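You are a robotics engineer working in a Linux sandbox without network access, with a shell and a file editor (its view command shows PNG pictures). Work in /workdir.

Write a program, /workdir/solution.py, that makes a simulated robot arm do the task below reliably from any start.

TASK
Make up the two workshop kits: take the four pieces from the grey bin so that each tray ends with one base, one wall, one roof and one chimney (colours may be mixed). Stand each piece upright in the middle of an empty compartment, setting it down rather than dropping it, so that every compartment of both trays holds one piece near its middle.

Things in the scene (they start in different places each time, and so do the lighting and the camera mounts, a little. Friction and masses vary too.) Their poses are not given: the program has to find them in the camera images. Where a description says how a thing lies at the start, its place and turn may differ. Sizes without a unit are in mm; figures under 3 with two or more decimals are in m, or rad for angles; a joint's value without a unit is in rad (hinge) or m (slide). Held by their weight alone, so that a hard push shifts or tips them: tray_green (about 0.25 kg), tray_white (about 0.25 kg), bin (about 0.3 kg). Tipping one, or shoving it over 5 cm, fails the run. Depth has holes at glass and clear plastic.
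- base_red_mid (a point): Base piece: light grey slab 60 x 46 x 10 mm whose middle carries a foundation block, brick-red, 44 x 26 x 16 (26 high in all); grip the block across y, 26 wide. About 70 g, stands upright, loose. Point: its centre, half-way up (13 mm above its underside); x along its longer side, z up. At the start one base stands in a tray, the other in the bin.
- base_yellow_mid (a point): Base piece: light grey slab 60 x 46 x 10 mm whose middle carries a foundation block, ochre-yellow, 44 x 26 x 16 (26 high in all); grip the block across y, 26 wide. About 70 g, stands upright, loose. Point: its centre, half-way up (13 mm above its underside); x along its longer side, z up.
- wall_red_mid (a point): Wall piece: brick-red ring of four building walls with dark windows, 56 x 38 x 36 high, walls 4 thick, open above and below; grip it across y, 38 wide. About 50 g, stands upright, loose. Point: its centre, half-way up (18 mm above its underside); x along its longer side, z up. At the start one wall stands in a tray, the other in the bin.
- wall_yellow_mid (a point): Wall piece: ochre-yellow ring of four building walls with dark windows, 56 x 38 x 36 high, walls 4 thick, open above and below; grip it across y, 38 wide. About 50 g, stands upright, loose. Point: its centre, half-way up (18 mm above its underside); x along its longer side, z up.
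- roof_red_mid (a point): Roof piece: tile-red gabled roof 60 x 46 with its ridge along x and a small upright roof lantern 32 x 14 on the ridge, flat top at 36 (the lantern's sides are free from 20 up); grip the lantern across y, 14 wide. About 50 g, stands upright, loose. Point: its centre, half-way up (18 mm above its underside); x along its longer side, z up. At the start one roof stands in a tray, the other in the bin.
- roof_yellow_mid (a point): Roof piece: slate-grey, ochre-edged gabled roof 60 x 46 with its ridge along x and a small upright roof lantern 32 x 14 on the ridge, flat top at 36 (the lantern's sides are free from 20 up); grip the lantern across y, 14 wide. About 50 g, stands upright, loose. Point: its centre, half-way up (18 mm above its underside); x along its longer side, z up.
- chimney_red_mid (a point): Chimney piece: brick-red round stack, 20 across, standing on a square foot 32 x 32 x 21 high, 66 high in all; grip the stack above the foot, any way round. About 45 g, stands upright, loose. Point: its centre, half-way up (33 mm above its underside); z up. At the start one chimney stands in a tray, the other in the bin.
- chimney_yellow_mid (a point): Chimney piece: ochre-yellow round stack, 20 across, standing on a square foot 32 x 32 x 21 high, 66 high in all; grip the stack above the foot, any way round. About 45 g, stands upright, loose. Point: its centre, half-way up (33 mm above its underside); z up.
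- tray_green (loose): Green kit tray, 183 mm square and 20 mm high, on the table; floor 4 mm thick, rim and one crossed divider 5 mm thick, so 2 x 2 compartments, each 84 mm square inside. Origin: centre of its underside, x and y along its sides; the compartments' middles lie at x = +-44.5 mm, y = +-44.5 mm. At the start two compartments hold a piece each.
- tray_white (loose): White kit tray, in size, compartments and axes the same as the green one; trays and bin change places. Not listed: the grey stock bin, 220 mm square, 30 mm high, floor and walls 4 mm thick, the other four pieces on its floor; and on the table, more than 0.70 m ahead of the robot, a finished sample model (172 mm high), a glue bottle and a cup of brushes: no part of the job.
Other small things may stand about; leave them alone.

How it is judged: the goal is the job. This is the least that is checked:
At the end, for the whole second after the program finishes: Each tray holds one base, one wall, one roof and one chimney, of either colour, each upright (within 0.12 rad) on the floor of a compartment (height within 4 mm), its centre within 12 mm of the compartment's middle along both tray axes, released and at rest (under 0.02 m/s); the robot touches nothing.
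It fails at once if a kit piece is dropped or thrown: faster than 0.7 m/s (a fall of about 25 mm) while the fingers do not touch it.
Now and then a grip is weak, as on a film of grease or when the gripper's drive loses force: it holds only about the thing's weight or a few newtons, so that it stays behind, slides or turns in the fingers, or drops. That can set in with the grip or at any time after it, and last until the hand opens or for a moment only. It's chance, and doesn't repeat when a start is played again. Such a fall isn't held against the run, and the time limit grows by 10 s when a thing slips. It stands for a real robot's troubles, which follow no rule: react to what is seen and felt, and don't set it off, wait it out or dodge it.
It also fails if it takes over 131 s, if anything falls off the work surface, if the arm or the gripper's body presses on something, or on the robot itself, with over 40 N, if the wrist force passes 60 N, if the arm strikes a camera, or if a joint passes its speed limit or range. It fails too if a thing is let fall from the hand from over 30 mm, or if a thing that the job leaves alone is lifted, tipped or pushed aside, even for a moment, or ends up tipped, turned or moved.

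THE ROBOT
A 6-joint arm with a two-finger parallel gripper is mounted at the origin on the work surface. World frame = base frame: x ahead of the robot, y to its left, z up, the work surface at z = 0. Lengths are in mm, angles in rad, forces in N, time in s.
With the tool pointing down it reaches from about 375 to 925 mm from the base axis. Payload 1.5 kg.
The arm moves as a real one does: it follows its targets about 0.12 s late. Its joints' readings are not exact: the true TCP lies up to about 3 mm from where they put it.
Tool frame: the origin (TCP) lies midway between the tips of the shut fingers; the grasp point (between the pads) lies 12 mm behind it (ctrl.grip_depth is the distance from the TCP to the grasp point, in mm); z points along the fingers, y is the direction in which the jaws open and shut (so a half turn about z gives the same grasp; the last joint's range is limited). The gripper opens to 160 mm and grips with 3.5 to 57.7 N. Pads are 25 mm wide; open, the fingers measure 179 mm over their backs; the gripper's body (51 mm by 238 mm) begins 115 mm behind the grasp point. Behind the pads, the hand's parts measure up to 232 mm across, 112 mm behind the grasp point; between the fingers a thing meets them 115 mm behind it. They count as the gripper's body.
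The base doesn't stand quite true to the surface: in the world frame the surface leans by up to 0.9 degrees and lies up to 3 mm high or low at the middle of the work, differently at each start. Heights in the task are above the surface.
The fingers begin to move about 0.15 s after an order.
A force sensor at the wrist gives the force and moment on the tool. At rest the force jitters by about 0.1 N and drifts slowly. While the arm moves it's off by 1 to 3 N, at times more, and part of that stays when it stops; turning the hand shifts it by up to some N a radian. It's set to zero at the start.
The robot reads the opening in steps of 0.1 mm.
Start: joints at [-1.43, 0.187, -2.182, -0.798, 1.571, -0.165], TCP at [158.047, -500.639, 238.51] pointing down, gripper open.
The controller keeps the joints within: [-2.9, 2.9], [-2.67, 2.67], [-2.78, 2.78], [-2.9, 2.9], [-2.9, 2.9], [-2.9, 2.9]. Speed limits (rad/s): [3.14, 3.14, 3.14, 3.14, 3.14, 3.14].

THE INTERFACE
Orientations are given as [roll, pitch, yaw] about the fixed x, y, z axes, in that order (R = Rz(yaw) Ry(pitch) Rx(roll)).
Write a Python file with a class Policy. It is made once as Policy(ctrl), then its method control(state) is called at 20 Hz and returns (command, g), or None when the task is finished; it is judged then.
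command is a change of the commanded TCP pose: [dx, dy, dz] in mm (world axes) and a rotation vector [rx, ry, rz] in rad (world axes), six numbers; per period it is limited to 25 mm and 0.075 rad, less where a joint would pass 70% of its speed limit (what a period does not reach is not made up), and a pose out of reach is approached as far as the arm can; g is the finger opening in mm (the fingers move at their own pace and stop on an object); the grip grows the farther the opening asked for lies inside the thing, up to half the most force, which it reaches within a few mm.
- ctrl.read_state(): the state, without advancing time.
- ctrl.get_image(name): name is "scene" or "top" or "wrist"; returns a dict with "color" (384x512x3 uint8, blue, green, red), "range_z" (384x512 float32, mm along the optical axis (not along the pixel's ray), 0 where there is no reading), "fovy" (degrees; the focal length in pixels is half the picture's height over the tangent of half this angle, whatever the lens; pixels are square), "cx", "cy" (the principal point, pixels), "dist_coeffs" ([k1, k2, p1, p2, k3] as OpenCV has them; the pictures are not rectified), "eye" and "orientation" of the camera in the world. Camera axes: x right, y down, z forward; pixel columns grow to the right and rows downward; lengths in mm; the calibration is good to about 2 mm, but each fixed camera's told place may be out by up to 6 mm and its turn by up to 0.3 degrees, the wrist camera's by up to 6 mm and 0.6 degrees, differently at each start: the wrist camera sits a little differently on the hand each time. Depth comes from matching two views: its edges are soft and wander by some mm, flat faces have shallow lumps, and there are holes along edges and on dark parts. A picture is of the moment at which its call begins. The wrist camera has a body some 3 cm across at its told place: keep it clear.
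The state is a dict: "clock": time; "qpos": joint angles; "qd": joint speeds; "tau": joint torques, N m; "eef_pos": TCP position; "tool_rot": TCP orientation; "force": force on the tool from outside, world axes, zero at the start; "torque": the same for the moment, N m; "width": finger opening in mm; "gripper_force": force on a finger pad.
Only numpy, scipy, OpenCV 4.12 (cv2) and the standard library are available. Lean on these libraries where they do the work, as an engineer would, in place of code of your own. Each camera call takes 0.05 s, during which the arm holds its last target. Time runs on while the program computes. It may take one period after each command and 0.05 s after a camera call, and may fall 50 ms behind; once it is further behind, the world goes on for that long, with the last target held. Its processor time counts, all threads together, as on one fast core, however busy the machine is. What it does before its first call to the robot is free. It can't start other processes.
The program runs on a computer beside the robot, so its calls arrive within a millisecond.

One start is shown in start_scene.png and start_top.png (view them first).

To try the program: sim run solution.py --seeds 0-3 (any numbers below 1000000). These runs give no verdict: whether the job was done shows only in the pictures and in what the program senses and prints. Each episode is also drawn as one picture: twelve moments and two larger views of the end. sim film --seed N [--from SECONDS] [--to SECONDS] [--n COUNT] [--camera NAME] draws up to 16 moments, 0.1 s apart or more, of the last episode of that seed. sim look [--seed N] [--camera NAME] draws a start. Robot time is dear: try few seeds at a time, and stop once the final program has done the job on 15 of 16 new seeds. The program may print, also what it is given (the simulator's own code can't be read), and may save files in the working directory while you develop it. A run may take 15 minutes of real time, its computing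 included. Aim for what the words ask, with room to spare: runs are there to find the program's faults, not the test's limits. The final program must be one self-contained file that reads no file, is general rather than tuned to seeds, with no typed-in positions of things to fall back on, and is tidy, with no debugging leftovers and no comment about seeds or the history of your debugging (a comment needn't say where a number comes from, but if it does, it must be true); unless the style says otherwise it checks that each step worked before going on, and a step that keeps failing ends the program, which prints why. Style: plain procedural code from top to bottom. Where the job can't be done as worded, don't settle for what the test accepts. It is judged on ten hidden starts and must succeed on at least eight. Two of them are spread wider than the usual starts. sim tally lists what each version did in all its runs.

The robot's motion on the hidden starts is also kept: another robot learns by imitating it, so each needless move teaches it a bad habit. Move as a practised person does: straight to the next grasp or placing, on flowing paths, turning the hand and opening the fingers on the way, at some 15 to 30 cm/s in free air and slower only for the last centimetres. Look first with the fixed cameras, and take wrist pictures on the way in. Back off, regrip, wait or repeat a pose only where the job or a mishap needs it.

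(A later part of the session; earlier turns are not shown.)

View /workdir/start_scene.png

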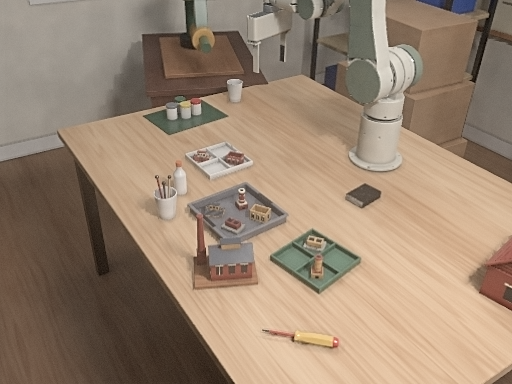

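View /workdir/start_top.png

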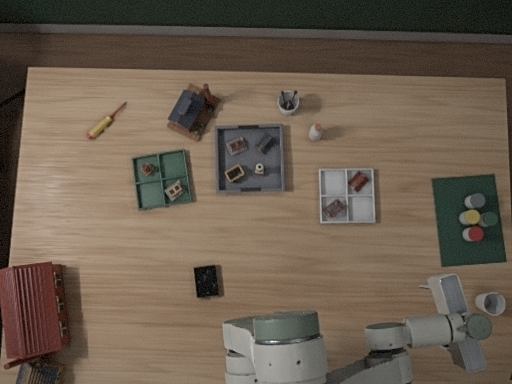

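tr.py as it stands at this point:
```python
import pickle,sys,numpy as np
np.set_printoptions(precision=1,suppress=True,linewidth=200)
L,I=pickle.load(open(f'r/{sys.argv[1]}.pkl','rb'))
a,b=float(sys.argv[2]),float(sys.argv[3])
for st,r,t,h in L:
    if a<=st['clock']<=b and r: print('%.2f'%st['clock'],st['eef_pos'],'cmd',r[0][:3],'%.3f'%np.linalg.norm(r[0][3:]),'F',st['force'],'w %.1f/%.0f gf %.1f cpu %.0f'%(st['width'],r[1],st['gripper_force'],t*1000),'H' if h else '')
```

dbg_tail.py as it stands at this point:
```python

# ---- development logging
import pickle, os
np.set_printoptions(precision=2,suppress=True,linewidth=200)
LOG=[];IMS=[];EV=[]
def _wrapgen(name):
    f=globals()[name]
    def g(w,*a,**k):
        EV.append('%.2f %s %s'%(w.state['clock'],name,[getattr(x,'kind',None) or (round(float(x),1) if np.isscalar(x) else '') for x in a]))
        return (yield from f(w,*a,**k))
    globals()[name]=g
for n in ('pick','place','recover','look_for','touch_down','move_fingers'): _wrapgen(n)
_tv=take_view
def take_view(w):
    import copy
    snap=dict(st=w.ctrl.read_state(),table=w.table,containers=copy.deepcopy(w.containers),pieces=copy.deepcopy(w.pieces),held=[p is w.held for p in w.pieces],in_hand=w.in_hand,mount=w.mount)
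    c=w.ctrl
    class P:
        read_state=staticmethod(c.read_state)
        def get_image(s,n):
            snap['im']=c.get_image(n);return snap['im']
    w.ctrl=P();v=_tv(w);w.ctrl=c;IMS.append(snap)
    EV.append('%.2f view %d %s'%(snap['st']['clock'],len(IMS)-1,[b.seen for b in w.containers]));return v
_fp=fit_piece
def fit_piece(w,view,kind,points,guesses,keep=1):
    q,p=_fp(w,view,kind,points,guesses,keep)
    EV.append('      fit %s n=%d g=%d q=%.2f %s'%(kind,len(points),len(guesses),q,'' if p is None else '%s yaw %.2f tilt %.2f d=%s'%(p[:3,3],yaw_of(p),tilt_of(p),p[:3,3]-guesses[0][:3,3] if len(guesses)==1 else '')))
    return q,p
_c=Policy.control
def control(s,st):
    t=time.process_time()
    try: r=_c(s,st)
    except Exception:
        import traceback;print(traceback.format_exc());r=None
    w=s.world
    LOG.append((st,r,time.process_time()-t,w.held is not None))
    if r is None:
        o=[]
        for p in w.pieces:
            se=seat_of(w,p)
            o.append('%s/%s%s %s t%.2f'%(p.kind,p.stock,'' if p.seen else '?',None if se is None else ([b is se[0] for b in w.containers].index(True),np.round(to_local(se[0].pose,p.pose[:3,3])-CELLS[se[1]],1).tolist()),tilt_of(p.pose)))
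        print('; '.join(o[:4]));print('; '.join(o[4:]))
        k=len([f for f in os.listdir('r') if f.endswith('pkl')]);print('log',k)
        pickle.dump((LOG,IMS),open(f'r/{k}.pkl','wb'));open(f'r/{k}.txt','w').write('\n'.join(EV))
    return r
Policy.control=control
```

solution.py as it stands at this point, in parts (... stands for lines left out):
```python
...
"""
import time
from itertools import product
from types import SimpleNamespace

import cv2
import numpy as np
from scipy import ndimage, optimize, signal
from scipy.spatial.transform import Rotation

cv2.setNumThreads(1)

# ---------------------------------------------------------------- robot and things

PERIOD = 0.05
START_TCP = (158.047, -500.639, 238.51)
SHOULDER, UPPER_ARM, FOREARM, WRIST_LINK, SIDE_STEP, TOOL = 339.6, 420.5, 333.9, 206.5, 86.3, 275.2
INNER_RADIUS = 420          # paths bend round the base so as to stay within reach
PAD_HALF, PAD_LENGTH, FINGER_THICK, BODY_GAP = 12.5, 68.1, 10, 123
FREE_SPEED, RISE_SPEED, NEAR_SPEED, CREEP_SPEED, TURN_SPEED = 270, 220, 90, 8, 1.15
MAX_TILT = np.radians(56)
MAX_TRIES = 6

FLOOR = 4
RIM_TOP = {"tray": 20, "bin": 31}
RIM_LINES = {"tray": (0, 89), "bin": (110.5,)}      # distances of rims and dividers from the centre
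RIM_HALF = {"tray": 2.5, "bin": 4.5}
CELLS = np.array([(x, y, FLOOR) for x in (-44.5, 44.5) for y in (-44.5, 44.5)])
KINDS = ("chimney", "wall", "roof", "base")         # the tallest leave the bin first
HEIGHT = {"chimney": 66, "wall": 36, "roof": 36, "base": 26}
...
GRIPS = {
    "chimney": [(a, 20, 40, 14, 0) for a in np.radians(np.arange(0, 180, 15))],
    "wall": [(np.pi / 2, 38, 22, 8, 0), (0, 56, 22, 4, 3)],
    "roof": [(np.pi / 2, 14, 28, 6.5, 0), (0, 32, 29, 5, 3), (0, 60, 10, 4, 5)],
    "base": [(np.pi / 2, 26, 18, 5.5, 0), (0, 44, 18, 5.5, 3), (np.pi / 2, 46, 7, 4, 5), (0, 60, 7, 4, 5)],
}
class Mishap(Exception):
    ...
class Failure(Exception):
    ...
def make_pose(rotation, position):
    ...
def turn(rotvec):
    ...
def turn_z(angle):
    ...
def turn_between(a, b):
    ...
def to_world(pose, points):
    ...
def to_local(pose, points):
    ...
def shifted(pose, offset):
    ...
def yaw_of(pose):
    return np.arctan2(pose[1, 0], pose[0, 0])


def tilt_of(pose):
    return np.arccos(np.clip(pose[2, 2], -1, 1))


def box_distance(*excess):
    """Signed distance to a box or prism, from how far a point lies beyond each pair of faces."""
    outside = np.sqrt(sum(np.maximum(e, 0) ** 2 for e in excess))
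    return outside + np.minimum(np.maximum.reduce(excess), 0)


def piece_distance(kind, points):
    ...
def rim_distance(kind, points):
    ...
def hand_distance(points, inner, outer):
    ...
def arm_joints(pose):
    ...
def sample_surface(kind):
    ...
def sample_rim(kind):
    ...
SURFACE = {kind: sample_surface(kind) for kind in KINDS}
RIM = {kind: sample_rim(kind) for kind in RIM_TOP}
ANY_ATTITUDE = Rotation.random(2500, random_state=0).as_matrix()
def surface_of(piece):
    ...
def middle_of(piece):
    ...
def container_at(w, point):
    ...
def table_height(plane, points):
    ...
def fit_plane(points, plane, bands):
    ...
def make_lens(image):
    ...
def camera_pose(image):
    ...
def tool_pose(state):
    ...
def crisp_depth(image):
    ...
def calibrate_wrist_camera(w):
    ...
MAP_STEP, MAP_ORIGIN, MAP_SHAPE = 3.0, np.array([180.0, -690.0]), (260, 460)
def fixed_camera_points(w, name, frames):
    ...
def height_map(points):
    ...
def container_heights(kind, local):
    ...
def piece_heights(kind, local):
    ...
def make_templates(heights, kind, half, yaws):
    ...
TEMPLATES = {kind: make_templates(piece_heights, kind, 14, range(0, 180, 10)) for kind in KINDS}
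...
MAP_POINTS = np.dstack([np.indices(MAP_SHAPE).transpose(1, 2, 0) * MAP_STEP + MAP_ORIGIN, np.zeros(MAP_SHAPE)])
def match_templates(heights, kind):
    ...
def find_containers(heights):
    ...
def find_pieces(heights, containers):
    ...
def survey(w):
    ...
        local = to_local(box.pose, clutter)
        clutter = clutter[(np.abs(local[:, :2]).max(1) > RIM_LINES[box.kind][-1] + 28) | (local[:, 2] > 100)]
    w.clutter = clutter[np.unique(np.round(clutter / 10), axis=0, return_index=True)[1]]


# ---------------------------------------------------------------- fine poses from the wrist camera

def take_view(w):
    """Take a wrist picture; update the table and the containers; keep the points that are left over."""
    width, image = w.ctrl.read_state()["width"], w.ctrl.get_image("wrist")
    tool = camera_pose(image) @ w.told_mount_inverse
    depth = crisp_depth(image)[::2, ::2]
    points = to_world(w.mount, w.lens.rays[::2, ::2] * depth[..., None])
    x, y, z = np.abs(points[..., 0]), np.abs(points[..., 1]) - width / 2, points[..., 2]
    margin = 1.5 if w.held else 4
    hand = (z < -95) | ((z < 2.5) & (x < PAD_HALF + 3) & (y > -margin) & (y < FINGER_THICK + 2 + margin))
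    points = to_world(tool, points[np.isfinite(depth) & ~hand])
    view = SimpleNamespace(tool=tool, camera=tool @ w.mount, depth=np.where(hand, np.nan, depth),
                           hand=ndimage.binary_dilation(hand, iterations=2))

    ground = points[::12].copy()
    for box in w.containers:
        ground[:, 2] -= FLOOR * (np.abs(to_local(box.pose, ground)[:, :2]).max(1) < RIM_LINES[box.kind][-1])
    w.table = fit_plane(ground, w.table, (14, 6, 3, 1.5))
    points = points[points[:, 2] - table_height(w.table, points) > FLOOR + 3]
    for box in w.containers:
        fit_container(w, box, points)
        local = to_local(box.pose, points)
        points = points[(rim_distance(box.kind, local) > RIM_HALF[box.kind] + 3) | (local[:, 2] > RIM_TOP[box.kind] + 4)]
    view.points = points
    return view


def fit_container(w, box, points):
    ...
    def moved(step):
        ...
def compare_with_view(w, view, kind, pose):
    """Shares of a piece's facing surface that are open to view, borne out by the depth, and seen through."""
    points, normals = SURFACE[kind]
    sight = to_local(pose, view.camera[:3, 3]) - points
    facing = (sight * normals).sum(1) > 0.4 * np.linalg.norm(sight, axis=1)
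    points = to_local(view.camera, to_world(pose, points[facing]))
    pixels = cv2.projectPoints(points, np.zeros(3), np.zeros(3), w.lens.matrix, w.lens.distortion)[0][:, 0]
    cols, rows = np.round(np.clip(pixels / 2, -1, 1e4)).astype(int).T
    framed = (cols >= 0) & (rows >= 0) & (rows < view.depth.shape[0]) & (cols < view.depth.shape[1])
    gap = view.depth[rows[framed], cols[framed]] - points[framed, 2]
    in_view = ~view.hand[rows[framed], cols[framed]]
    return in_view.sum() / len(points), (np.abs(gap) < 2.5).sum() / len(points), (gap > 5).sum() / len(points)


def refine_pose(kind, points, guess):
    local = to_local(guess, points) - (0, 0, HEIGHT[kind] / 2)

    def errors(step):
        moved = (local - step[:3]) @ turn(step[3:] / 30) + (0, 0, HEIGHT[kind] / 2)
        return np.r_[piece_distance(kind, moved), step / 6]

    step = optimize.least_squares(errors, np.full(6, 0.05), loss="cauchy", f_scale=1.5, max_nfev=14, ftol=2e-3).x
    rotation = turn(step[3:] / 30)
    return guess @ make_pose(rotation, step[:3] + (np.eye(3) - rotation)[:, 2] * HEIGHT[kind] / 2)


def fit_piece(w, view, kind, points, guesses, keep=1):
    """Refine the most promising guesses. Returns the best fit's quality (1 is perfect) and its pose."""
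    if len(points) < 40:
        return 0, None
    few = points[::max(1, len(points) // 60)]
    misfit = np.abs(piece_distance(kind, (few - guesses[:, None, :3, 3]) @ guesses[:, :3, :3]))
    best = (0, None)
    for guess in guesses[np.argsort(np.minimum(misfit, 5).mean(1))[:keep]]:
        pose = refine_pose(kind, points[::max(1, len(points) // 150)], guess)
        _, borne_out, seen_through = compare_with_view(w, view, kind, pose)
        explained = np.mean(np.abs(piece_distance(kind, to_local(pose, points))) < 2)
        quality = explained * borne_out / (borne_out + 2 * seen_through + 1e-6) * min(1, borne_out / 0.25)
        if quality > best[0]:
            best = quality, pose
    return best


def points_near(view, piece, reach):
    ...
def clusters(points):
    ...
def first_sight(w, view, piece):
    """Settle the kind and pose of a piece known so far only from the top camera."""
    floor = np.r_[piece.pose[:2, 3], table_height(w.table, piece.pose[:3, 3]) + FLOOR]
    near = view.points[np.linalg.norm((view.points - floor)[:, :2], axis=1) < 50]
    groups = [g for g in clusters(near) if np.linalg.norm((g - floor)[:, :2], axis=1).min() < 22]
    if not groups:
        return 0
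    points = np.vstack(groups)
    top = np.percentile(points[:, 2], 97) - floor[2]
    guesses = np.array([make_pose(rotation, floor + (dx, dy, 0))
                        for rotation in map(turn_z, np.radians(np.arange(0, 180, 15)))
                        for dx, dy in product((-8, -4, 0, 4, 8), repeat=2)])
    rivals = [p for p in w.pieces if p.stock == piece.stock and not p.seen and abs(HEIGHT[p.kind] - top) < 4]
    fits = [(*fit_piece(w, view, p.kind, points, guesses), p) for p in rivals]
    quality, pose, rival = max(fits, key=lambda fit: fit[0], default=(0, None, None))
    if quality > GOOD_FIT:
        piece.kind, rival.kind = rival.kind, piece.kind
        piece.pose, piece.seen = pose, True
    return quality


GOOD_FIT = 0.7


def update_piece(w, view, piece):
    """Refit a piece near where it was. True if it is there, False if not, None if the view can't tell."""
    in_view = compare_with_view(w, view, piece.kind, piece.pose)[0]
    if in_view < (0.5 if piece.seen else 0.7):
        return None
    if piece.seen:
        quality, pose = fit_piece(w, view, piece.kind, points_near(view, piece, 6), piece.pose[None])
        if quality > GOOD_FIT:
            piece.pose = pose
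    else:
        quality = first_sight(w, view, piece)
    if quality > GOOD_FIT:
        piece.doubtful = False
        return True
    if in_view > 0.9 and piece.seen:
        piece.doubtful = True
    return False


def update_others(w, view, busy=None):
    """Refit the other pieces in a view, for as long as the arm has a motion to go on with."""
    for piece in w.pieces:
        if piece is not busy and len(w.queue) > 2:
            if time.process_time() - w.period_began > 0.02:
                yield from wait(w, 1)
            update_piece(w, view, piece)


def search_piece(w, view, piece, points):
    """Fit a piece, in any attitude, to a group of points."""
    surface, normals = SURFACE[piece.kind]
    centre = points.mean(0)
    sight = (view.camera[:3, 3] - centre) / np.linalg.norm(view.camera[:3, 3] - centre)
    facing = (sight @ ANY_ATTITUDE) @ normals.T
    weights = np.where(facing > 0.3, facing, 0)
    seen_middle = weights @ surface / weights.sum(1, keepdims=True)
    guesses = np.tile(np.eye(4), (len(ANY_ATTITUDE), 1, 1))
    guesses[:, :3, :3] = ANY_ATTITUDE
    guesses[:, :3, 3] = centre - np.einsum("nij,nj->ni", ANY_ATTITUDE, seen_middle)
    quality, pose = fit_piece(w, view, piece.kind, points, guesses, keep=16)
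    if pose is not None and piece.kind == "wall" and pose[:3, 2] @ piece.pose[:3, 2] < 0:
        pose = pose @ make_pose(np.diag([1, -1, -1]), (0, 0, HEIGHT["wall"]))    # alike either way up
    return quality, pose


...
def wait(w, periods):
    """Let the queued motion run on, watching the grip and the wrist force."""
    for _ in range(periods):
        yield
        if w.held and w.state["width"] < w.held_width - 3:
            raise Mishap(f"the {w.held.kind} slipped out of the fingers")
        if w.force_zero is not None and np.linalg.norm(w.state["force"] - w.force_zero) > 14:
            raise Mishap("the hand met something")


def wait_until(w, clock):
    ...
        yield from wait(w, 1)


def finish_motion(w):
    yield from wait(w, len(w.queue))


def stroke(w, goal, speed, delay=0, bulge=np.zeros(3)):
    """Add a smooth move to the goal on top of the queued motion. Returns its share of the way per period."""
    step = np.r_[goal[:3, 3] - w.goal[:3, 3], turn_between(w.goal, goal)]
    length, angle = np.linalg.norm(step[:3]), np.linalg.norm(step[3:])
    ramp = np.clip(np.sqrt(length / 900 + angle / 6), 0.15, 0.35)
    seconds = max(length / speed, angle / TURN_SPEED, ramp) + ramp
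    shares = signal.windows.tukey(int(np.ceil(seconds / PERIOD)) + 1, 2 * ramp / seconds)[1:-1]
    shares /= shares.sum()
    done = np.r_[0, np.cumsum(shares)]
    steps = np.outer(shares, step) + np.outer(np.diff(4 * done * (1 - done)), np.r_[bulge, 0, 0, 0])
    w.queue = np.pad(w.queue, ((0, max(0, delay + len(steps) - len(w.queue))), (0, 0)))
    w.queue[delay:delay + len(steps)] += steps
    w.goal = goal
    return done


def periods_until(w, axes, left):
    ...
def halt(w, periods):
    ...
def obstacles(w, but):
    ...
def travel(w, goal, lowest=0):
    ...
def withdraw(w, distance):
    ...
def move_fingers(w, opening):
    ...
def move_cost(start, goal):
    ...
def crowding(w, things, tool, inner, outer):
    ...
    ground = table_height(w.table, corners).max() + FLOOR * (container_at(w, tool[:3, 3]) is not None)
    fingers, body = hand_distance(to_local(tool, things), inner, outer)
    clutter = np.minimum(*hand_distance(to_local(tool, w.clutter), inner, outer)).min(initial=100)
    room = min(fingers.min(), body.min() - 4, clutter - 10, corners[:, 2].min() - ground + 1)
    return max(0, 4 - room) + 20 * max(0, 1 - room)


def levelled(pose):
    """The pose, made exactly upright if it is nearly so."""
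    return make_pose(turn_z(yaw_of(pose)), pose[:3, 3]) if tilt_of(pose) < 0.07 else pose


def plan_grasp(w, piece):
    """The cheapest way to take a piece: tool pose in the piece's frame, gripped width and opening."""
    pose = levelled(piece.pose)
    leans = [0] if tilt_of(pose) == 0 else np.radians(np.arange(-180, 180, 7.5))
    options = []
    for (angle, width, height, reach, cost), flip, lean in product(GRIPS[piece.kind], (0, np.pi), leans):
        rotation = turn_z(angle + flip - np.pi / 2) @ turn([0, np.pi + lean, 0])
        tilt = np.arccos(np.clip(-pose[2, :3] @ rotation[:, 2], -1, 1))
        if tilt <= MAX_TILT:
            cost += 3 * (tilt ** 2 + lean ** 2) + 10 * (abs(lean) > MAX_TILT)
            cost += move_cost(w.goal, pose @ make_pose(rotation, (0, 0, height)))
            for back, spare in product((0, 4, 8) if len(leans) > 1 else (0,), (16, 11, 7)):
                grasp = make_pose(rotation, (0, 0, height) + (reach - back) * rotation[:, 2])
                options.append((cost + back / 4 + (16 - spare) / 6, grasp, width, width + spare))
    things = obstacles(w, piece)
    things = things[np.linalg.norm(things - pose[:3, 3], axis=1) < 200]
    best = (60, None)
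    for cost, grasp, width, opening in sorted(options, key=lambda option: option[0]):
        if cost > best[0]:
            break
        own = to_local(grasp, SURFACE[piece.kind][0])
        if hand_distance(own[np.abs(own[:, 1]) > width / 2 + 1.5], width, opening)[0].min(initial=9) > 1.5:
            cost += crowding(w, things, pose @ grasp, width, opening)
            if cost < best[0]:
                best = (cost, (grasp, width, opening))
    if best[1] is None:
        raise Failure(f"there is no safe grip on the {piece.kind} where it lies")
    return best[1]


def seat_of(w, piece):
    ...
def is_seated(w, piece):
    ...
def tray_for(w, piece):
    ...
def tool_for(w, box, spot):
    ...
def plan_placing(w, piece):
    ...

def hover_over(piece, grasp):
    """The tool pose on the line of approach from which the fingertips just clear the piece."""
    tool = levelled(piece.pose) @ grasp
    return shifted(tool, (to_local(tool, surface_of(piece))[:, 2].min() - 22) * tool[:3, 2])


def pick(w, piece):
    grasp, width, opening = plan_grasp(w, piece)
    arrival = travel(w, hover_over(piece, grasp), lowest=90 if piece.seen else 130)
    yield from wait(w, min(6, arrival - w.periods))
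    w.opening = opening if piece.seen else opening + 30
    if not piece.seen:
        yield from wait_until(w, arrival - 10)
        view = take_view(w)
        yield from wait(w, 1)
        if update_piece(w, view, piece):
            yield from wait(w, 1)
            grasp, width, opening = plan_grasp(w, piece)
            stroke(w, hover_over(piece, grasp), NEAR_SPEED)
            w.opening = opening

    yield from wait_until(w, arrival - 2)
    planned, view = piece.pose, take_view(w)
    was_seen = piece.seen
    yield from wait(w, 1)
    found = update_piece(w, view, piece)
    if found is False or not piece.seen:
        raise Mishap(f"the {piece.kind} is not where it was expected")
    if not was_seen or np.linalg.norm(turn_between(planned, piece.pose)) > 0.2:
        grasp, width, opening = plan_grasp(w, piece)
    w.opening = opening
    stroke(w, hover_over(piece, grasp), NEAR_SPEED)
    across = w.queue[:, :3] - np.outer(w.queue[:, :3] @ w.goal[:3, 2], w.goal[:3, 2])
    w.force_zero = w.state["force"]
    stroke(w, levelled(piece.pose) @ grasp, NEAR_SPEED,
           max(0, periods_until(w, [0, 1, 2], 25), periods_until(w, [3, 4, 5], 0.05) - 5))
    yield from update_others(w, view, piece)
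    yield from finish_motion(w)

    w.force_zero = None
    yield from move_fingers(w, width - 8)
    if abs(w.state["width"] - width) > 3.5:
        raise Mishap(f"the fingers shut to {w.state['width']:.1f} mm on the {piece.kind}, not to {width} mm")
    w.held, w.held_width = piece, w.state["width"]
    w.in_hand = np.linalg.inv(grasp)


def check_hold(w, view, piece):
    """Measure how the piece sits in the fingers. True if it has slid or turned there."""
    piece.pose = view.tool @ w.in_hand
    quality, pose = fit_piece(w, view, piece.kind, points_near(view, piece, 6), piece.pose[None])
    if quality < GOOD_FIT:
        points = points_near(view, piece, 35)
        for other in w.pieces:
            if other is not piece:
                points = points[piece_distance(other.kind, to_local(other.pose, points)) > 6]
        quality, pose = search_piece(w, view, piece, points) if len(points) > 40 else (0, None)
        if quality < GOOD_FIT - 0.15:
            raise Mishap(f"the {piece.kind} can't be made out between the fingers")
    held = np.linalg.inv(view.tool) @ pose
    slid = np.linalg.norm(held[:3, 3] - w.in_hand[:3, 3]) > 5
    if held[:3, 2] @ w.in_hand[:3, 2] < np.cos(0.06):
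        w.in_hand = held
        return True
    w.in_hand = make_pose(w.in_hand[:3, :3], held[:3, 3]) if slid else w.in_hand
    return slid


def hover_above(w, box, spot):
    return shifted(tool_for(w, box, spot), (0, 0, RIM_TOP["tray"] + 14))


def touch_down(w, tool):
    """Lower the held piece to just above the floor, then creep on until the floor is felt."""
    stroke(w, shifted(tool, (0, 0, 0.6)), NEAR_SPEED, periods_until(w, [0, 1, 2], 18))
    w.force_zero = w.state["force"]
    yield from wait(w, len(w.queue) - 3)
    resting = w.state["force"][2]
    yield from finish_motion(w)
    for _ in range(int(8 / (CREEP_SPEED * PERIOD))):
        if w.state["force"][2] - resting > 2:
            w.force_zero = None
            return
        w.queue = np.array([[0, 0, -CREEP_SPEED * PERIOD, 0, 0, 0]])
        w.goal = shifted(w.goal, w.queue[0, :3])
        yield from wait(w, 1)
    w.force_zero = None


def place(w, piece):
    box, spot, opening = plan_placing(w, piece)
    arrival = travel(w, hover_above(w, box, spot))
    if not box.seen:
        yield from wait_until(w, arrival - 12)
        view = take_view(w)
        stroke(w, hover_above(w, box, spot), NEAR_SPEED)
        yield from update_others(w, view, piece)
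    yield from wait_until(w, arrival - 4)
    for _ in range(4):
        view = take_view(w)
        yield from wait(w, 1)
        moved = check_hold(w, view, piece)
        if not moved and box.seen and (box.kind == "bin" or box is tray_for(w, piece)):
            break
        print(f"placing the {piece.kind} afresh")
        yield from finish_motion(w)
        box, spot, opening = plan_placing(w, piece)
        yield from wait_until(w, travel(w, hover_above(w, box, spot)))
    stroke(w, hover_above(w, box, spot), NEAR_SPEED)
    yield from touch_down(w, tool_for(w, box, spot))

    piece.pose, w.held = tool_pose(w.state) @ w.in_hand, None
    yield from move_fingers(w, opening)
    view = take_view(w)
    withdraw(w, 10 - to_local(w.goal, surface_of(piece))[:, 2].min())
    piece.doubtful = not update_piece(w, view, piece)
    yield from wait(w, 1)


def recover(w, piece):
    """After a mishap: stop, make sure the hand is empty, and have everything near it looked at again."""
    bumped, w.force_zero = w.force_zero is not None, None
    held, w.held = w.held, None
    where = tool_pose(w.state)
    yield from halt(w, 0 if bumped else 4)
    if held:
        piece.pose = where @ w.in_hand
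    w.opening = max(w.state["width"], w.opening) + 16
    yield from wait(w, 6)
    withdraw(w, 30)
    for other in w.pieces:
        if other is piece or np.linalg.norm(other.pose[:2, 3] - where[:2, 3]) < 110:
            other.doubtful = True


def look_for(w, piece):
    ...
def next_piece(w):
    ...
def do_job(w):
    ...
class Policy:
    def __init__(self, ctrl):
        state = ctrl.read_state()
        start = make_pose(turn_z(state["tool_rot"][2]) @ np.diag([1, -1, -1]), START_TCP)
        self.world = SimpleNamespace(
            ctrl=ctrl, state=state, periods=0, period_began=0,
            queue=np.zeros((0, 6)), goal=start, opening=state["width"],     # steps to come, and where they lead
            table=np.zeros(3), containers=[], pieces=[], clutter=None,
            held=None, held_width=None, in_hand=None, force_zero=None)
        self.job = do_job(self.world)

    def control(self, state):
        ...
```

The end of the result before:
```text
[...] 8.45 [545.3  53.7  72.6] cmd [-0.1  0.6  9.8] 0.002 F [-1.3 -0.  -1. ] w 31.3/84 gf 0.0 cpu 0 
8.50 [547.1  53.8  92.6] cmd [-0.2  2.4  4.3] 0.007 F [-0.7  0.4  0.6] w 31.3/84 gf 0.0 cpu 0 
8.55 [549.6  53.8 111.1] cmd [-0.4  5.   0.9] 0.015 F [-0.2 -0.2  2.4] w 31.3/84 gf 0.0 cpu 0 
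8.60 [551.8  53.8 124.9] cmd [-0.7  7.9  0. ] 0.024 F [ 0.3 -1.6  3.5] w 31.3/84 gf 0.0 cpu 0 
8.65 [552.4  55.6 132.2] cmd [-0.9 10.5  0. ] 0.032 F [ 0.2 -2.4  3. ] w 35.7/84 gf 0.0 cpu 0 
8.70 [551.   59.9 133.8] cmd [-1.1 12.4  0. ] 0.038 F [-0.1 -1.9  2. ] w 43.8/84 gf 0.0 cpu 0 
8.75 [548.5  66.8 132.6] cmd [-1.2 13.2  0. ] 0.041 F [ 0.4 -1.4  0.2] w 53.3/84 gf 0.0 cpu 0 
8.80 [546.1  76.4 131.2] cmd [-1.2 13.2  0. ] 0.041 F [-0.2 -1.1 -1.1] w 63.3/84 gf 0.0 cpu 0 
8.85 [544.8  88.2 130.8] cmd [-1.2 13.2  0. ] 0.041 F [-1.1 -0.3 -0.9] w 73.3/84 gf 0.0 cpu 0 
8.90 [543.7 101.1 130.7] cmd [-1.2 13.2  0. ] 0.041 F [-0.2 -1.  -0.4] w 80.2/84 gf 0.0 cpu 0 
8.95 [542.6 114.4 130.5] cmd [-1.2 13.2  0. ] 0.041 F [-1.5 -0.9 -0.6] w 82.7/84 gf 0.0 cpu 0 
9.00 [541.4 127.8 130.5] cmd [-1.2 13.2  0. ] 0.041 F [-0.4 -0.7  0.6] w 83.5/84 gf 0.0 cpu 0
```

```bash
cd /workdir; cat > ed1.py <<'E'
s=open('solution.py').read()
def rep(a,b,n=1):
    global s
    assert s.count(a)>=1,a
    assert n==0 or s.count(a)==n,(a,s.count(a))
    s=s.replace(a,b)
def between(a,b,new):
    global s
    i=s.index(a);j=s.index(b,i);s=s[:i]+new+s[j:]
rep("import ndimage, optimize, signal","import ndimage, optimize")
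rep("\n\nGOOD_FIT = 0.7\n","")
rep("MAX_TRIES = 6\n","MAX_TRIES = 6\nGOOD_FIT = 0.7\n")
rep("def take_view(w):\n    \"\"\"Take a wrist","def make_view(w):\n    \"\"\"Take a wrist")
between("    ramp = np.clip(np.sqrt","    shares /= shares.sum()",'''    periods = int(np.ceil(max(length / speed, angle / TURN_SPEED, PERIOD) / PERIOD))
    shares = np.convolve(np.ones(periods), RAMP)
''')
rep("MAX_TILT =","RAMP = np.array([1, 2, 2, 2, 2, 2, 2, 1])       # speed changes last one period of the arm's sway\nMAX_TILT =")
rep("    in_view = ~view.hand[rows[framed], cols[framed]]\n","    in_view = ~view.hand[rows[framed], cols[framed]] & ~(gap < -30)\n")
between("def refine_pose","def fit_piece",'''def refine_pose(kind, points, guess, standing):
    """Least-squares fit near a guess: in place and yaw for a standing piece, otherwise in all six ways."""
    middle = np.array([0, 0, HEIGHT[kind] / 2])
    local = to_local(guess, points) - middle

    def rotation(step):
        return turn_z(step[3] / 30) if standing else turn(step[3:] / 30)

    def errors(step):
        return np.r_[piece_distance(kind, (local - step[:3]) @ rotation(step) + middle), step / 8]

    step = optimize.least_squares(errors, np.full(4 if standing else 6, 1.0), loss="cauchy", f_scale=1.5,
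                                  max_nfev=16, ftol=1e-3).x
    return guess @ make_pose(rotation(step), step[:3] + middle - rotation(step) @ middle)


''')
rep("guesses, keep=1):","guesses, standing, keep=1):")
rep("// 150)], guess)","// 200)], guess, standing)")
rep("p.kind, points, guesses), p)","p.kind, points, guesses, True), p)")
rep('''        quality, pose = fit_piece(w, view, piece.kind, points_near(view, piece, 6), piece.pose[None])
        if quality > GOOD_FIT:''','''        quality, pose = fit_piece(w, view, piece.kind, points_near(view, piece, 6), levelled(piece.pose)[None],
                                  tilt_of(piece.pose) < STANDING)
        if quality > GOOD_FIT:''')
rep("points_near(view, piece, 6), piece.pose[None])","points_near(view, piece, 6), piece.pose[None], False)")
rep("guesses, keep=16)","guesses, False, keep=16)")
rep("GOOD_FIT = 0.7\n","GOOD_FIT = 0.7\nSTANDING = 0.12             # a resting piece that seems to lean less than this stands flat\n")
between("def levelled","def plan_grasp","")
rep("def box_distance",'''def levelled(pose):
    """A resting piece's pose, made exactly upright if the piece stands flat."""
    return make_pose(turn_z(yaw_of(pose)), pose[:3, 3]) if tilt_of(pose) < STANDING else pose


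def box_distance''')
between("def update_others","def search_piece","")
rep('''    """Let the queued motion run on, watching the grip and the wrist force."""
    for _ in range(periods):
        yield
''','''    """Let the queued motion run on, watching grip and wrist force. Spare time goes to the last picture."""
    for _ in range(periods):
        if w.unchecked and time.process_time() - w.period_began < 0.01:
            update_piece(w, w.view, w.unchecked.pop())
        yield
''')
rep('''def stroke(w''','''def take_view(w, piece):
    """Take a wrist picture on the move, making up just before and after it for the period that it costs."""
    if len(w.queue) > 2:
        w.queue[[0, 2]] += w.queue[1] / 2
        w.queue = np.delete(w.queue, 1, 0)
        yield from wait(w, 1)
    w.view = make_view(w)
    w.periods += 1
    w.unchecked = []
    yield from wait(w, 1)
    w.unchecked = sorted((p for p in w.pieces if p is not piece), key=lambda p: not p.seen)
    return w.view


def stroke(w''')
between("def pick(w","    yield from finish_motion(w)\n\n    w.force_zero = None",'''def pick(w, piece):
    grasp, width, opening = plan_grasp(w, piece)
    arrival = travel(w, hover_over(piece, grasp), lowest=90 if piece.seen else 130)
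    yield from wait(w, min(8, arrival - w.periods))
    w.opening = opening if piece.seen else max(w.opening, 110)
    if not piece.seen:
        yield from wait_until(w, arrival - 11)
        update_piece(w, (yield from take_view(w, piece)), piece)
        yield from wait(w, 1)
        grasp, width, opening = plan_grasp(w, piece)
        stroke(w, hover_over(piece, grasp), NEAR_SPEED)
        w.opening = opening

    yield from wait_until(w, arrival - 4)
    view = yield from take_view(w, piece)
    planned, was_seen = piece.pose, piece.seen
    if update_piece(w, view, piece) is False or not piece.seen:
        raise Mishap(f"the {piece.kind} is not where it was expected")
    if not was_seen or np.linalg.norm(turn_between(planned, piece.pose)) > 0.2:
        grasp, width, opening = plan_grasp(w, piece)
    w.opening = opening
    stroke(w, hover_over(piece, grasp), NEAR_SPEED)
    w.force_zero = w.state["force"]
    stroke(w, levelled(piece.pose) @ grasp, NEAR_SPEED,
           max(0, periods_until(w, [0, 1, 2], 25), periods_until(w, [3, 4, 5], 0.05) - 5))
''')
between("def touch_down","def recover",'''def touch_down(w, tool):
    """Lower the held piece to just above the floor, then creep on until the floor is felt."""
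    stroke(w, shifted(tool, (0, 0, 0.6)), NEAR_SPEED, periods_until(w, [0, 1, 2], 22))
    w.force_zero = w.state["force"]
    yield from wait(w, len(w.queue) - 6)
    in_air = []
    while len(w.queue):
        in_air.append(w.state["force"][2])
        yield from wait(w, 1)
    creep = np.array([[0, 0, -CREEP_SPEED * PERIOD, 0, 0, 0]])
    for _ in range(20):
        if w.state["force"][2] - np.median(in_air) > 1.5:
            w.queue, w.force_zero = -creep, None
            w.goal = shifted(w.goal, -creep[0, :3])
            return
        w.queue, w.goal = creep.copy(), shifted(w.goal, creep[0, :3])
        yield from wait(w, 1)
    w.force_zero = None


def place(w, piece):
    box, spot, opening = plan_placing(w, piece)
    arrival = travel(w, hover_above(w, box, spot))
    if not box.seen:
        yield from wait_until(w, arrival - 14)
        yield from take_view(w, piece)
        stroke(w, hover_above(w, box, spot), NEAR_SPEED)
    yield from wait_until(w, arrival - 6)
    for _ in range(4):
        moved = check_hold(w, (yield from take_view(w, piece)), piece)
        if not moved and box.seen and (box.kind == "bin" or box is tray_for(w, piece)):
            break
        print(f"placing the {piece.kind} afresh")
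        yield from finish_motion(w)
        box, spot, opening = plan_placing(w, piece)
        yield from wait_until(w, travel(w, hover_above(w, box, spot)))
    stroke(w, hover_above(w, box, spot), NEAR_SPEED)
    yield from touch_down(w, tool_for(w, box, spot))

    piece.pose, w.held = tool_pose(w.state) @ w.in_hand, None
    yield from move_fingers(w, opening)
    withdraw(w, 10 - to_local(w.goal, surface_of(piece))[:, 2].min())
    piece.doubtful = not update_piece(w, (yield from take_view(w, piece)), piece)


''')
rep("        view = take_view(w)\n        loose","        view = yield from take_view(w, piece)\n        w.unchecked = []\n        loose")
rep("clutter=None,\n","clutter=None, view=None, unchecked=[],\n")
open('solution.py','w').write(s)
d=open('dbg_tail.py').read()
d=d.replace('take_view','make_view').replace('guesses,keep=1','guesses,standing,keep=1').replace('guesses,keep)','guesses,standing,keep)')
d=d.replace("_c=Policy.control",'''_up=update_piece
OFF={}
def update_piece(w,view,piece):
    r=_up(w,view,piece)
    if r is False: EV.append('      NOT FOUND %s %s'%(piece.kind,np.array(compare_with_view(w,view,piece.kind,piece.pose))))
    se=seat_of(w,piece)
    if r and piece.stock=='tray' and se: OFF.setdefault(piece.kind,[]).append(np.round(to_local(se[0].pose,piece.pose[:3,3])-CELLS[se[1]],1)[:2].tolist())
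    return r
_c=Policy.control''').replace("print('; '.join(o[4:]))","print('; '.join(o[4:]));print(OFF)")
open('dbg_tail.py','w').write(d)
E
python3 ed1.py; cat solution.py dbg_tail.py > dbg.py; sim run dbg.py --seeds 2; cat r/1.txt;  python3 tr.py 1 6.5 9.5
```

```text
seed 2: ran (28.77 s, 0.32 s of it while the program computed)
  peaks (forces smoothed over 0.04 s; joint_speed as a share of its limit): {'wrist_N': 7.0, 'joint_speed': 0.45}
  printed:
    both kits are complete
    chimney/bin (2, [1.1, -1.0, -0.1]) t0.00; roof/bin (1, [-1.5, -0.1, -0.0]) t0.00; base/bin (2, [-0.7, 0.7, 0.1]) t0.00; wall/bin (1, [0.8, 0.7, -0.1]) t0.00
    base/tray (1, [3.3, -0.0, 0.0]) t0.00; chimney/tray (1, [-0.1, 3.8, -0.2]) t0.00; wall/tray? (2, [2.7, 1.4, -0.0]) t0.01; roof/tray (2, [1.9, -1.8, -0.1]) t0.00
    {'chimney': [[-0.8, 3.1], [-0.7, 2.9], [0.5, 3.8], [-0.1, 3.8]], 'base': [[3.3, -0.0]], 'roof': [[2.3, -1.3], [1.9, -1.8]]}
    log 1
seed 2 drawn, picture: /workdir/pics/film_17_2.png
1 run
0.00 pick ['chimney']
3.22 view 0 [True, False, False]
      fit chimney n=316 g=300 q=1.00 [542.15  93.33   3.77] yaw 0.47 tilt 0.00 d=
3.57 view 1 [True, False, False]
      fit chimney n=251 g=1 q=1.00 [542.25  93.37   3.77] yaw 0.40 tilt 0.00 d=[-0.34 -0.72 -0.05]
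      fit roof n=264 g=300 q=0.01 [617.02 -21.25  21.64] yaw -0.06 tilt 0.00 d=
      fit wall n=264 g=300 q=1.00 [623.15 -14.28   2.32] yaw -0.11 tilt 0.00 d=
      fit base n=745 g=300 q=0.97 [630.22  68.22   3.32] yaw 1.34 tilt 0.00 d=
      fit roof n=875 g=300 q=0.96 [523.69  -4.27   2.73] yaw 1.03 tilt 0.00 d=
4.72 move_fingers [12.0]
5.07 place ['chimney']
5.92 view 2 [True, False, False]
      fit base n=1195 g=1 q=0.92 [630.77  69.82   3.36] yaw 1.37 tilt 0.00 d=[-0.8   2.55  0.07]
6.32 view 3 [True, False, True]
      fit chimney n=672 g=1 q=1.00 [537.93 242.26  62.01] yaw 0.40 tilt 0.00 d=[-0.05 -0.15 -0.09]
6.42 touch_down ['']
7.42 move_fingers [31.3]
7.77 view 4 [True, False, True]
      fit chimney n=846 g=1 q=1.00 [529.99 277.37   5.59] yaw 0.40 tilt 0.00 d=[ 0.59 -0.31 -0.12]
7.87 pick ['wall']
9.52 view 5 [True, False, True]
      fit wall n=303 g=1 q=1.00 [624.26 -14.01   2.76] yaw -0.09 tilt 0.00 d=[ 0.32 -0.24  0.16]
      fit base n=871 g=1 q=0.99 [630.84  68.39   3.55] yaw 1.38 tilt 0.00 d=[ 0.5  -2.89  0.06]
      fit roof n=871 g=1 q=1.00 [525.7   -1.77   2.6 ] yaw 1.03 tilt 0.00 d=[1.22 1.85 0.03]
10.47 move_fingers [30.0]
10.82 place ['wall']
11.77 view 6 [True, False, True]
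      fit base n=941 g=1 q=1.00 [631.43  68.17   3.25] yaw 1.40 tilt 0.00 d=[ 0.66 -0.4  -0.11]
12.17 view 7 [True, True, True]
      fit wall n=944 g=1 q=1.00 [ 579.62 -200.54   51.32] yaw -0.15 tilt 0.00 d=[-0.04  0.02 -0.45]
12.27 touch_down ['']
      fit chimney n=867 g=300 q=0.99 [ 550.88 -317.29   -0.25] yaw 0.24 tilt 0.00 d=
13.27 move_fingers [50.0]
13.62 view 8 [True, True, True]
      fit wall n=1051 g=1 q=1.00 [ 567.49 -233.18    0.37] yaw -0.19 tilt 0.00 d=[ 0.16 -0.39 -0.35]
13.72 pick ['roof']
      fit chimney n=1371 g=1 q=1.00 [ 550.96 -317.37   -0.48] yaw 0.20 tilt 0.00 d=[ 0.09 -0.16 -0.22]
15.32 view 9 [True, True, True]
      fit roof n=985 g=1 q=1.00 [525.96  -0.82   2.89] yaw 1.04 tilt 0.00 d=[0.41 0.22 0.11]
      fit base n=1013 g=1 q=0.98 [630.97  69.92   4.22] yaw 1.37 tilt 0.00 d=[-0.33  1.12 -0.01]
16.22 move_fingers [6.0]
16.57 place ['roof']
18.22 view 10 [True, True, True]
      fit roof n=940 g=1 q=1.00 [ 468.62 -267.62   55.93] yaw -0.01 tilt 0.01 d=[-1.52 -0.38 -0.17]
18.32 touch_down ['']
      NOT FOUND base [0.94 0.6  0.01]
      fit chimney n=488 g=1 q=1.00 [ 551.72 -317.15   -0.09] yaw 0.19 tilt 0.00 d=[1.3  0.61 0.16]
      fit wall n=434 g=1 q=1.00 [ 567.38 -233.39    0.59] yaw -0.19 tilt 0.00 d=[ 0.55  0.14 -0.04]
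19.27 move_fingers [25.8]
19.62 view 11 [True, True, True]
      fit roof n=1234 g=1 q=1.00 [ 462.02 -305.59   -0.42] yaw -0.17 tilt 0.00 d=[-1.99  0.45 -0.55]
19.72 pick ['base']
      fit base n=1884 g=300 q=1.00 [ 482.37 -218.76    0.45] yaw 1.24 tilt 0.00 d=
      fit chimney n=770 g=1 q=1.00 [ 551.75 -317.51   -0.33] yaw 0.20 tilt 0.00 d=[-0.57  0.2  -0.11]
      fit wall n=2172 g=1 q=1.00 [ 567.66 -233.17    0.5 ] yaw -0.18 tilt 0.00 d=[-0.42  0.81  0.02]
21.82 view 12 [True, True, True]
      fit base n=989 g=1 q=0.97 [631.09  69.09   3.7 ] yaw 1.41 tilt 0.00 d=[-0.42 -1.33  0.1 ]
22.67 move_fingers [18.0]
23.02 place ['base']
25.07 view 13 [True, True, True]
      fit base n=1268 g=1 q=1.00 [469.79 347.83  92.98] yaw 1.39 tilt 0.01 d=[-1.79 -0.03 -0.32]
25.17 touch_down ['']
      fit wall n=1019 g=300 q=0.00 
      fit roof n=1019 g=300 q=0.99 [545.13 365.36   6.81] yaw 2.41 tilt 0.00 d=
      fit chimney n=437 g=1 q=1.00 [529.54 278.05   5.55] yaw 0.48 tilt 0.00 d=[-0.05 -0.94 -0.12]
26.37 move_fingers [37.8]
26.72 view 14 [True, True, True]
      fit base n=1526 g=1 q=0.94 [454.79 382.41   6.71] yaw 1.39 tilt 0.00 d=[-1.26  0.37 -0.37]
      fit roof n=2091 g=1 q=0.99 [544.72 364.92   6.75] yaw 2.42 tilt 0.00 d=[-0.41 -0.43 -0.06]6.52 [538.3 273.5  84.2] cmd [-1.1 -0.2 -4.7] 0.001 F [ 1.3 -0.3  0.6] w 19.3/12 gf 28.9 cpu 0 H
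6.57 [537.3 277.2  80.2] cmd [-1.3 -0.2 -5.3] 0.001 F [ 0.2  1.5 -0.5] w 19.3/12 gf 28.9 cpu 1 H
6.62 [536.6 278.5  75.6] cmd [-1.3 -0.2 -5.3] 0.001 F [-0.3  0.3 -0.7] w 19.3/12 gf 28.9 cpu 0 H
6.67 [536.3 278.2  70.8] cmd [-1.3 -0.2 -4.8] 0.001 F [ 0.1 -0.4 -0.7] w 19.3/12 gf 28.9 cpu 0 H
6.72 [535.6 277.8  65.7] cmd [-1.3 -0.2 -4.2] 0.001 F [ 1.2  0.3 -0.7] w 19.3/12 gf 28.9 cpu 1 H
6.77 [533.9 277.4  60.2] cmd [-1.1 -0.2 -4. ] 0.001 F [ 0.9  0.4 -0.7] w 19.3/12 gf 28.9 cpu 0 H
6.82 [532.1 276.8  54.8] cmd [-0.6 -0.1 -3.8] 0.000 F [ 0.7  0.2 -0.5] w 19.3/12 gf 28.9 cpu 0 H
6.87 [530.8 276.3  50.2] cmd [-0.2 -0.  -3.2] 0.000 F [ 0.2 -0.3 -0.4] w 19.3/12 gf 28.9 cpu 0 H
6.92 [529.9 276.4  46.4] cmd [ 0.   0.  -2.7] 0.000 F [-0.2 -0.3 -0.2] w 19.3/12 gf 28.9 cpu 0 H
6.97 [529.3 276.5  43. ] cmd [ 0.   0.  -2.1] 0.000 F [-0.  -0.3 -0.5] w 19.3/12 gf 28.9 cpu 0 H
7.02 [529.  276.6  39.8] cmd [ 0.   0.  -1.5] 0.000 F [ 0.1 -0.3 -0.6] w 19.3/12 gf 28.9 cpu 0 H
7.07 [528.9 276.7  37.2] cmd [ 0.   0.  -0.9] 0.000 F [ 0.1 -0.1 -0.8] w 19.3/12 gf 28.9 cpu 0 H
7.12 [528.6 276.7  34.9] cmd [ 0.   0.  -0.3] 0.000 F [ 0.3 -0.1 -0.6] w 19.3/12 gf 28.9 cpu 0 H
7.17 [528.4 276.8  33.2] cmd [ 0.   0.  -0.4] 0.000 F [ 0.2 -0.1 -0.8] w 19.3/12 gf 28.9 cpu 0 H
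7.22 [528.3 276.8  32.3] cmd [ 0.   0.  -0.4] 0.000 F [-0.2  0.  -0.7] w 19.3/12 gf 28.9 cpu 0 H
7.27 [528.4 277.   32. ] cmd [ 0.   0.  -0.4] 0.000 F [-0.4 -0.2 -0.4] w 19.3/12 gf 28.9 cpu 0 H
7.32 [528.9 277.2  32.1] cmd [ 0.   0.  -0.4] 0.000 F [-0.6 -0.2 -0.4] w 19.3/12 gf 28.9 cpu 0 H
7.37 [529.2 277.3  32. ] cmd [ 0.   0.  -0.4] 0.000 F [-0.1  0.2 -0.2] w 19.3/12 gf 28.9 cpu 0 H
7.42 [529.4 277.4  31.8] cmd [0.  0.  0.4] 0.000 F [-1.7 -0.7  3.3] w 19.3/31 gf 28.9 cpu 0 
7.47 [529.7 277.6  31.8] cmd [0. 0. 0.] 0.000 F [-0.8 -0.3  2.6] w 19.3/31 gf 28.9 cpu 0 
7.52 [530.  277.7  31.8] cmd [0. 0. 0.] 0.000 F [-1.1 -0.4  4.1] w 19.3/31 gf 28.9 cpu 0 
7.57 [530.  277.7  31.8] cmd [0. 0. 0.] 0.000 F [-1.2 -0.4  4. ] w 19.3/31 gf 28.9 cpu 0 
7.62 [529.7 277.6  31.4] cmd [0. 0. 0.] 0.000 F [ 0.1 -0.3  0.3] w 23.7/31 gf 0.0 cpu 0 
7.67 [529.3 277.4  30.9] cmd [0. 0. 0.] 0.000 F [-0.4 -0.3 -0.5] w 28.7/31 gf 0.0 cpu 0 
7.72 [529.5 277.5  31.1] cmd [0.  0.  1.8] 0.000 F [ 0.4 -0.  -0.2] w 30.4/31 gf 0.0 cpu 0 
7.77 [529.5 277.5  31. ] cmd [0.  0.  4.7] 0.000 F [-0.1 -0.1 -0.1] w 31.0/31 gf 0.0 cpu 28 
7.87 [528.6 277.2  31. ] cmd [0.  0.  5.5] 0.000 F [-0.6 -0.4 -0.5] w 31.3/31 gf 0.0 cpu 16 
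7.92 [528.5 277.2  32.1] cmd [0.  0.  7.8] 0.000 F [ 0.4 -0.1 -1. ] w 31.3/31 gf 0.0 cpu 0 
7.97 [527.8 276.8  34.9] cmd [0. 0. 9.] 0.000 F [-0.1 -0.8 -1.5] w 31.3/31 gf 0.0 cpu 0 
8.02 [527.6 276.8  40.2] cmd [0. 0. 9.] 0.000 F [ 0.  -0.2 -1.1] w 31.3/31 gf 0.0 cpu 0 
8.07 [527.8 276.9  47.9] cmd [0.  0.  8.3] 0.000 F [-0.7  0.2 -0.4] w 31.3/31 gf 0.0 cpu 0 
8.12 [528.5 277.1  57.1] cmd [ 0.3 -0.9  6.8] 0.003 F [0.4 0.1 0.3] w 31.3/31 gf 0.0 cpu 1 
8.17 [529.2 277.4  66.8] cmd [ 0.9 -2.7  5.3] 0.010 F [ 0.5 -0.8  0.2] w 31.3/31 gf 0.0 cpu 0 
8.22 [529.7 277.7  75.9] cmd [ 1.5 -4.5  3.5] 0.017 F [-0.2 -0.3  0.8] w 31.3/31 gf 0.0 cpu 1 
8.27 [529.8 277.6  83.6] cmd [ 2.1 -6.4  1.2] 0.024 F [-0.7  0.7  0.6] w 31.3/54 gf 0.0 cpu 0 
8.32 [530.6 276.   89.7] cmd [ 2.7 -8.2  0. ] 0.031 F [-0.7  1.3  0.8] w 31.3/54 gf 0.0 cpu 0 
8.37 [532.7 272.3  94.2] cmd [  3.3 -10.    0. ] 0.038 F [-0.4  1.1  1.5] w 31.3/54 gf 0.0 cpu 0 
8.42 [534.9 266.5  96.4] cmd [  3.9 -11.8   0. ] 0.045 F [0.5 0.6 1.2] w 31.3/54 gf 0.0 cpu 0 
8.47 [537.  258.7  96.4] cmd [  4.2 -12.7   0. ] 0.048 F [0.5 0.4 0.7] w 35.7/54 gf 0.0 cpu 0 
8.52 [539.1 248.7  95.5] cmd [  4.2 -12.7   0. ] 0.048 F [-0.5  0.4  0.3] w 43.8/54 gf 0.0 cpu 1 
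8.57 [542.1 237.2  94.6] cmd [  4.2 -12.7   0. ] 0.048 F [ 0.1  0.3 -0.8] w 50.4/54 gf 0.0 cpu 0 
8.62 [546.  224.6  94.3] cmd [  4.2 -12.7   0. ] 0.048 F [-0.5 -0.3 -1.4] w 52.8/54 gf 0.0 cpu 0 
8.67 [550.4 211.8  94.3] cmd [  4.2 -12.7   0. ] 0.048 F [ 0.5  0.4 -0.2] w 53.6/54 gf 0.0 cpu 0 
8.72 [554.7 199.   94.3] cmd [  4.2 -12.7   0. ] 0.048 F [ 0.6 -0.1 -0.9] w 53.9/54 gf 0.0 cpu 0 
8.77 [559.  186.2  94.3] cmd [  4.2 -12.7   0. ] 0.048 F [ 0.1 -0.  -0.5] w 53.9/54 gf 0.0 cpu 0 
8.82 [563.2 173.4  94.3] cmd [  4.2 -12.7   0. ] 0.048 F [ 0.5 -0.4 -0.1] w 54.0/54 gf 0.0 cpu 0 
8.87 [567.  160.5  94.3] cmd [  4.2 -12.7   0. ] 0.048 F [-0.3 -0.1  0.2] w 54.0/54 gf 0.0 cpu 0 
8.92 [571.3 147.9  94.7] cmd [  4.2 -12.7   0. ] 0.048 F [-0.4  0.3 -0.4] w 54.0/54 gf 0.0 cpu 0 
8.97 [575.8 135.2  95. ] cmd [  4.2 -12.7   0. ] 0.048 F [-0.2 -0.1 -0.2] w 54.0/54 gf 0.0 cpu 0 
9.02 [580.  122.5  95.1] cmd [  4.2 -12.7   0. ] 0.048 F [-0.8 -0.1  0.1] w 54.0/54 gf 0.0 cpu 0 
9.07 [584.2 109.8  95. ] cmd [  4.2 -12.7   0. ] 0.048 F [ 0.2 -0.4 -0.2] w 54.0/54 gf 0.0 cpu 0 
9.12 [588.4  97.   95. ] cmd [  4.2 -12.7   0. ] 0.048 F [ 0.3 -0.2  0.4] w 54.0/54 gf 0.0 cpu 0 
9.17 [592.6  84.3  95. ] cmd [  4.2 -12.7   0. ] 0.048 F [ 0.3 -0.9 -0.6] w 54.0/54 gf 0.0 cpu 0 
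9.22 [596.7  71.6  94.9] cmd [  4.2 -12.7   0. ] 0.048 F [ 0.8  0.2 -1.3] w 54.0/54 gf 0.0 cpu 0 
9.27 [600.9  58.9  94.9] cmd [  3.9 -11.8   0. ] 0.045 F [ 0.3 -0.  -0.6] w 54.0/54 gf 0.0 cpu 0 
9.32 [605.1  46.2  94.9] cmd [  3.3 -10.    0. ] 0.038 F [-0.  -0.1  0. ] w 54.0/54 gf 0.0 cpu 0 
9.37 [609.2  33.6  94.8] cmd [ 2.7 -8.2 -0.6] 0.031 F [ 0.2  0.2 -0. ] w 54.0/54 gf 0.0 cpu 0 
9.42 [613.2  21.6  94.8] cmd [ 2.1 -6.4 -1.8] 0.024 F [-0.1 -0.4  0.1] w 54.0/54 gf 0.0 cpu 0 
9.47 [616.8  11.   94.9] cmd [ 1.9 -5.9 -5.1] 0.022 F [ 0.8 -0.6 -0.2] w 54.0/54 gf 0.0 cpu 0
```

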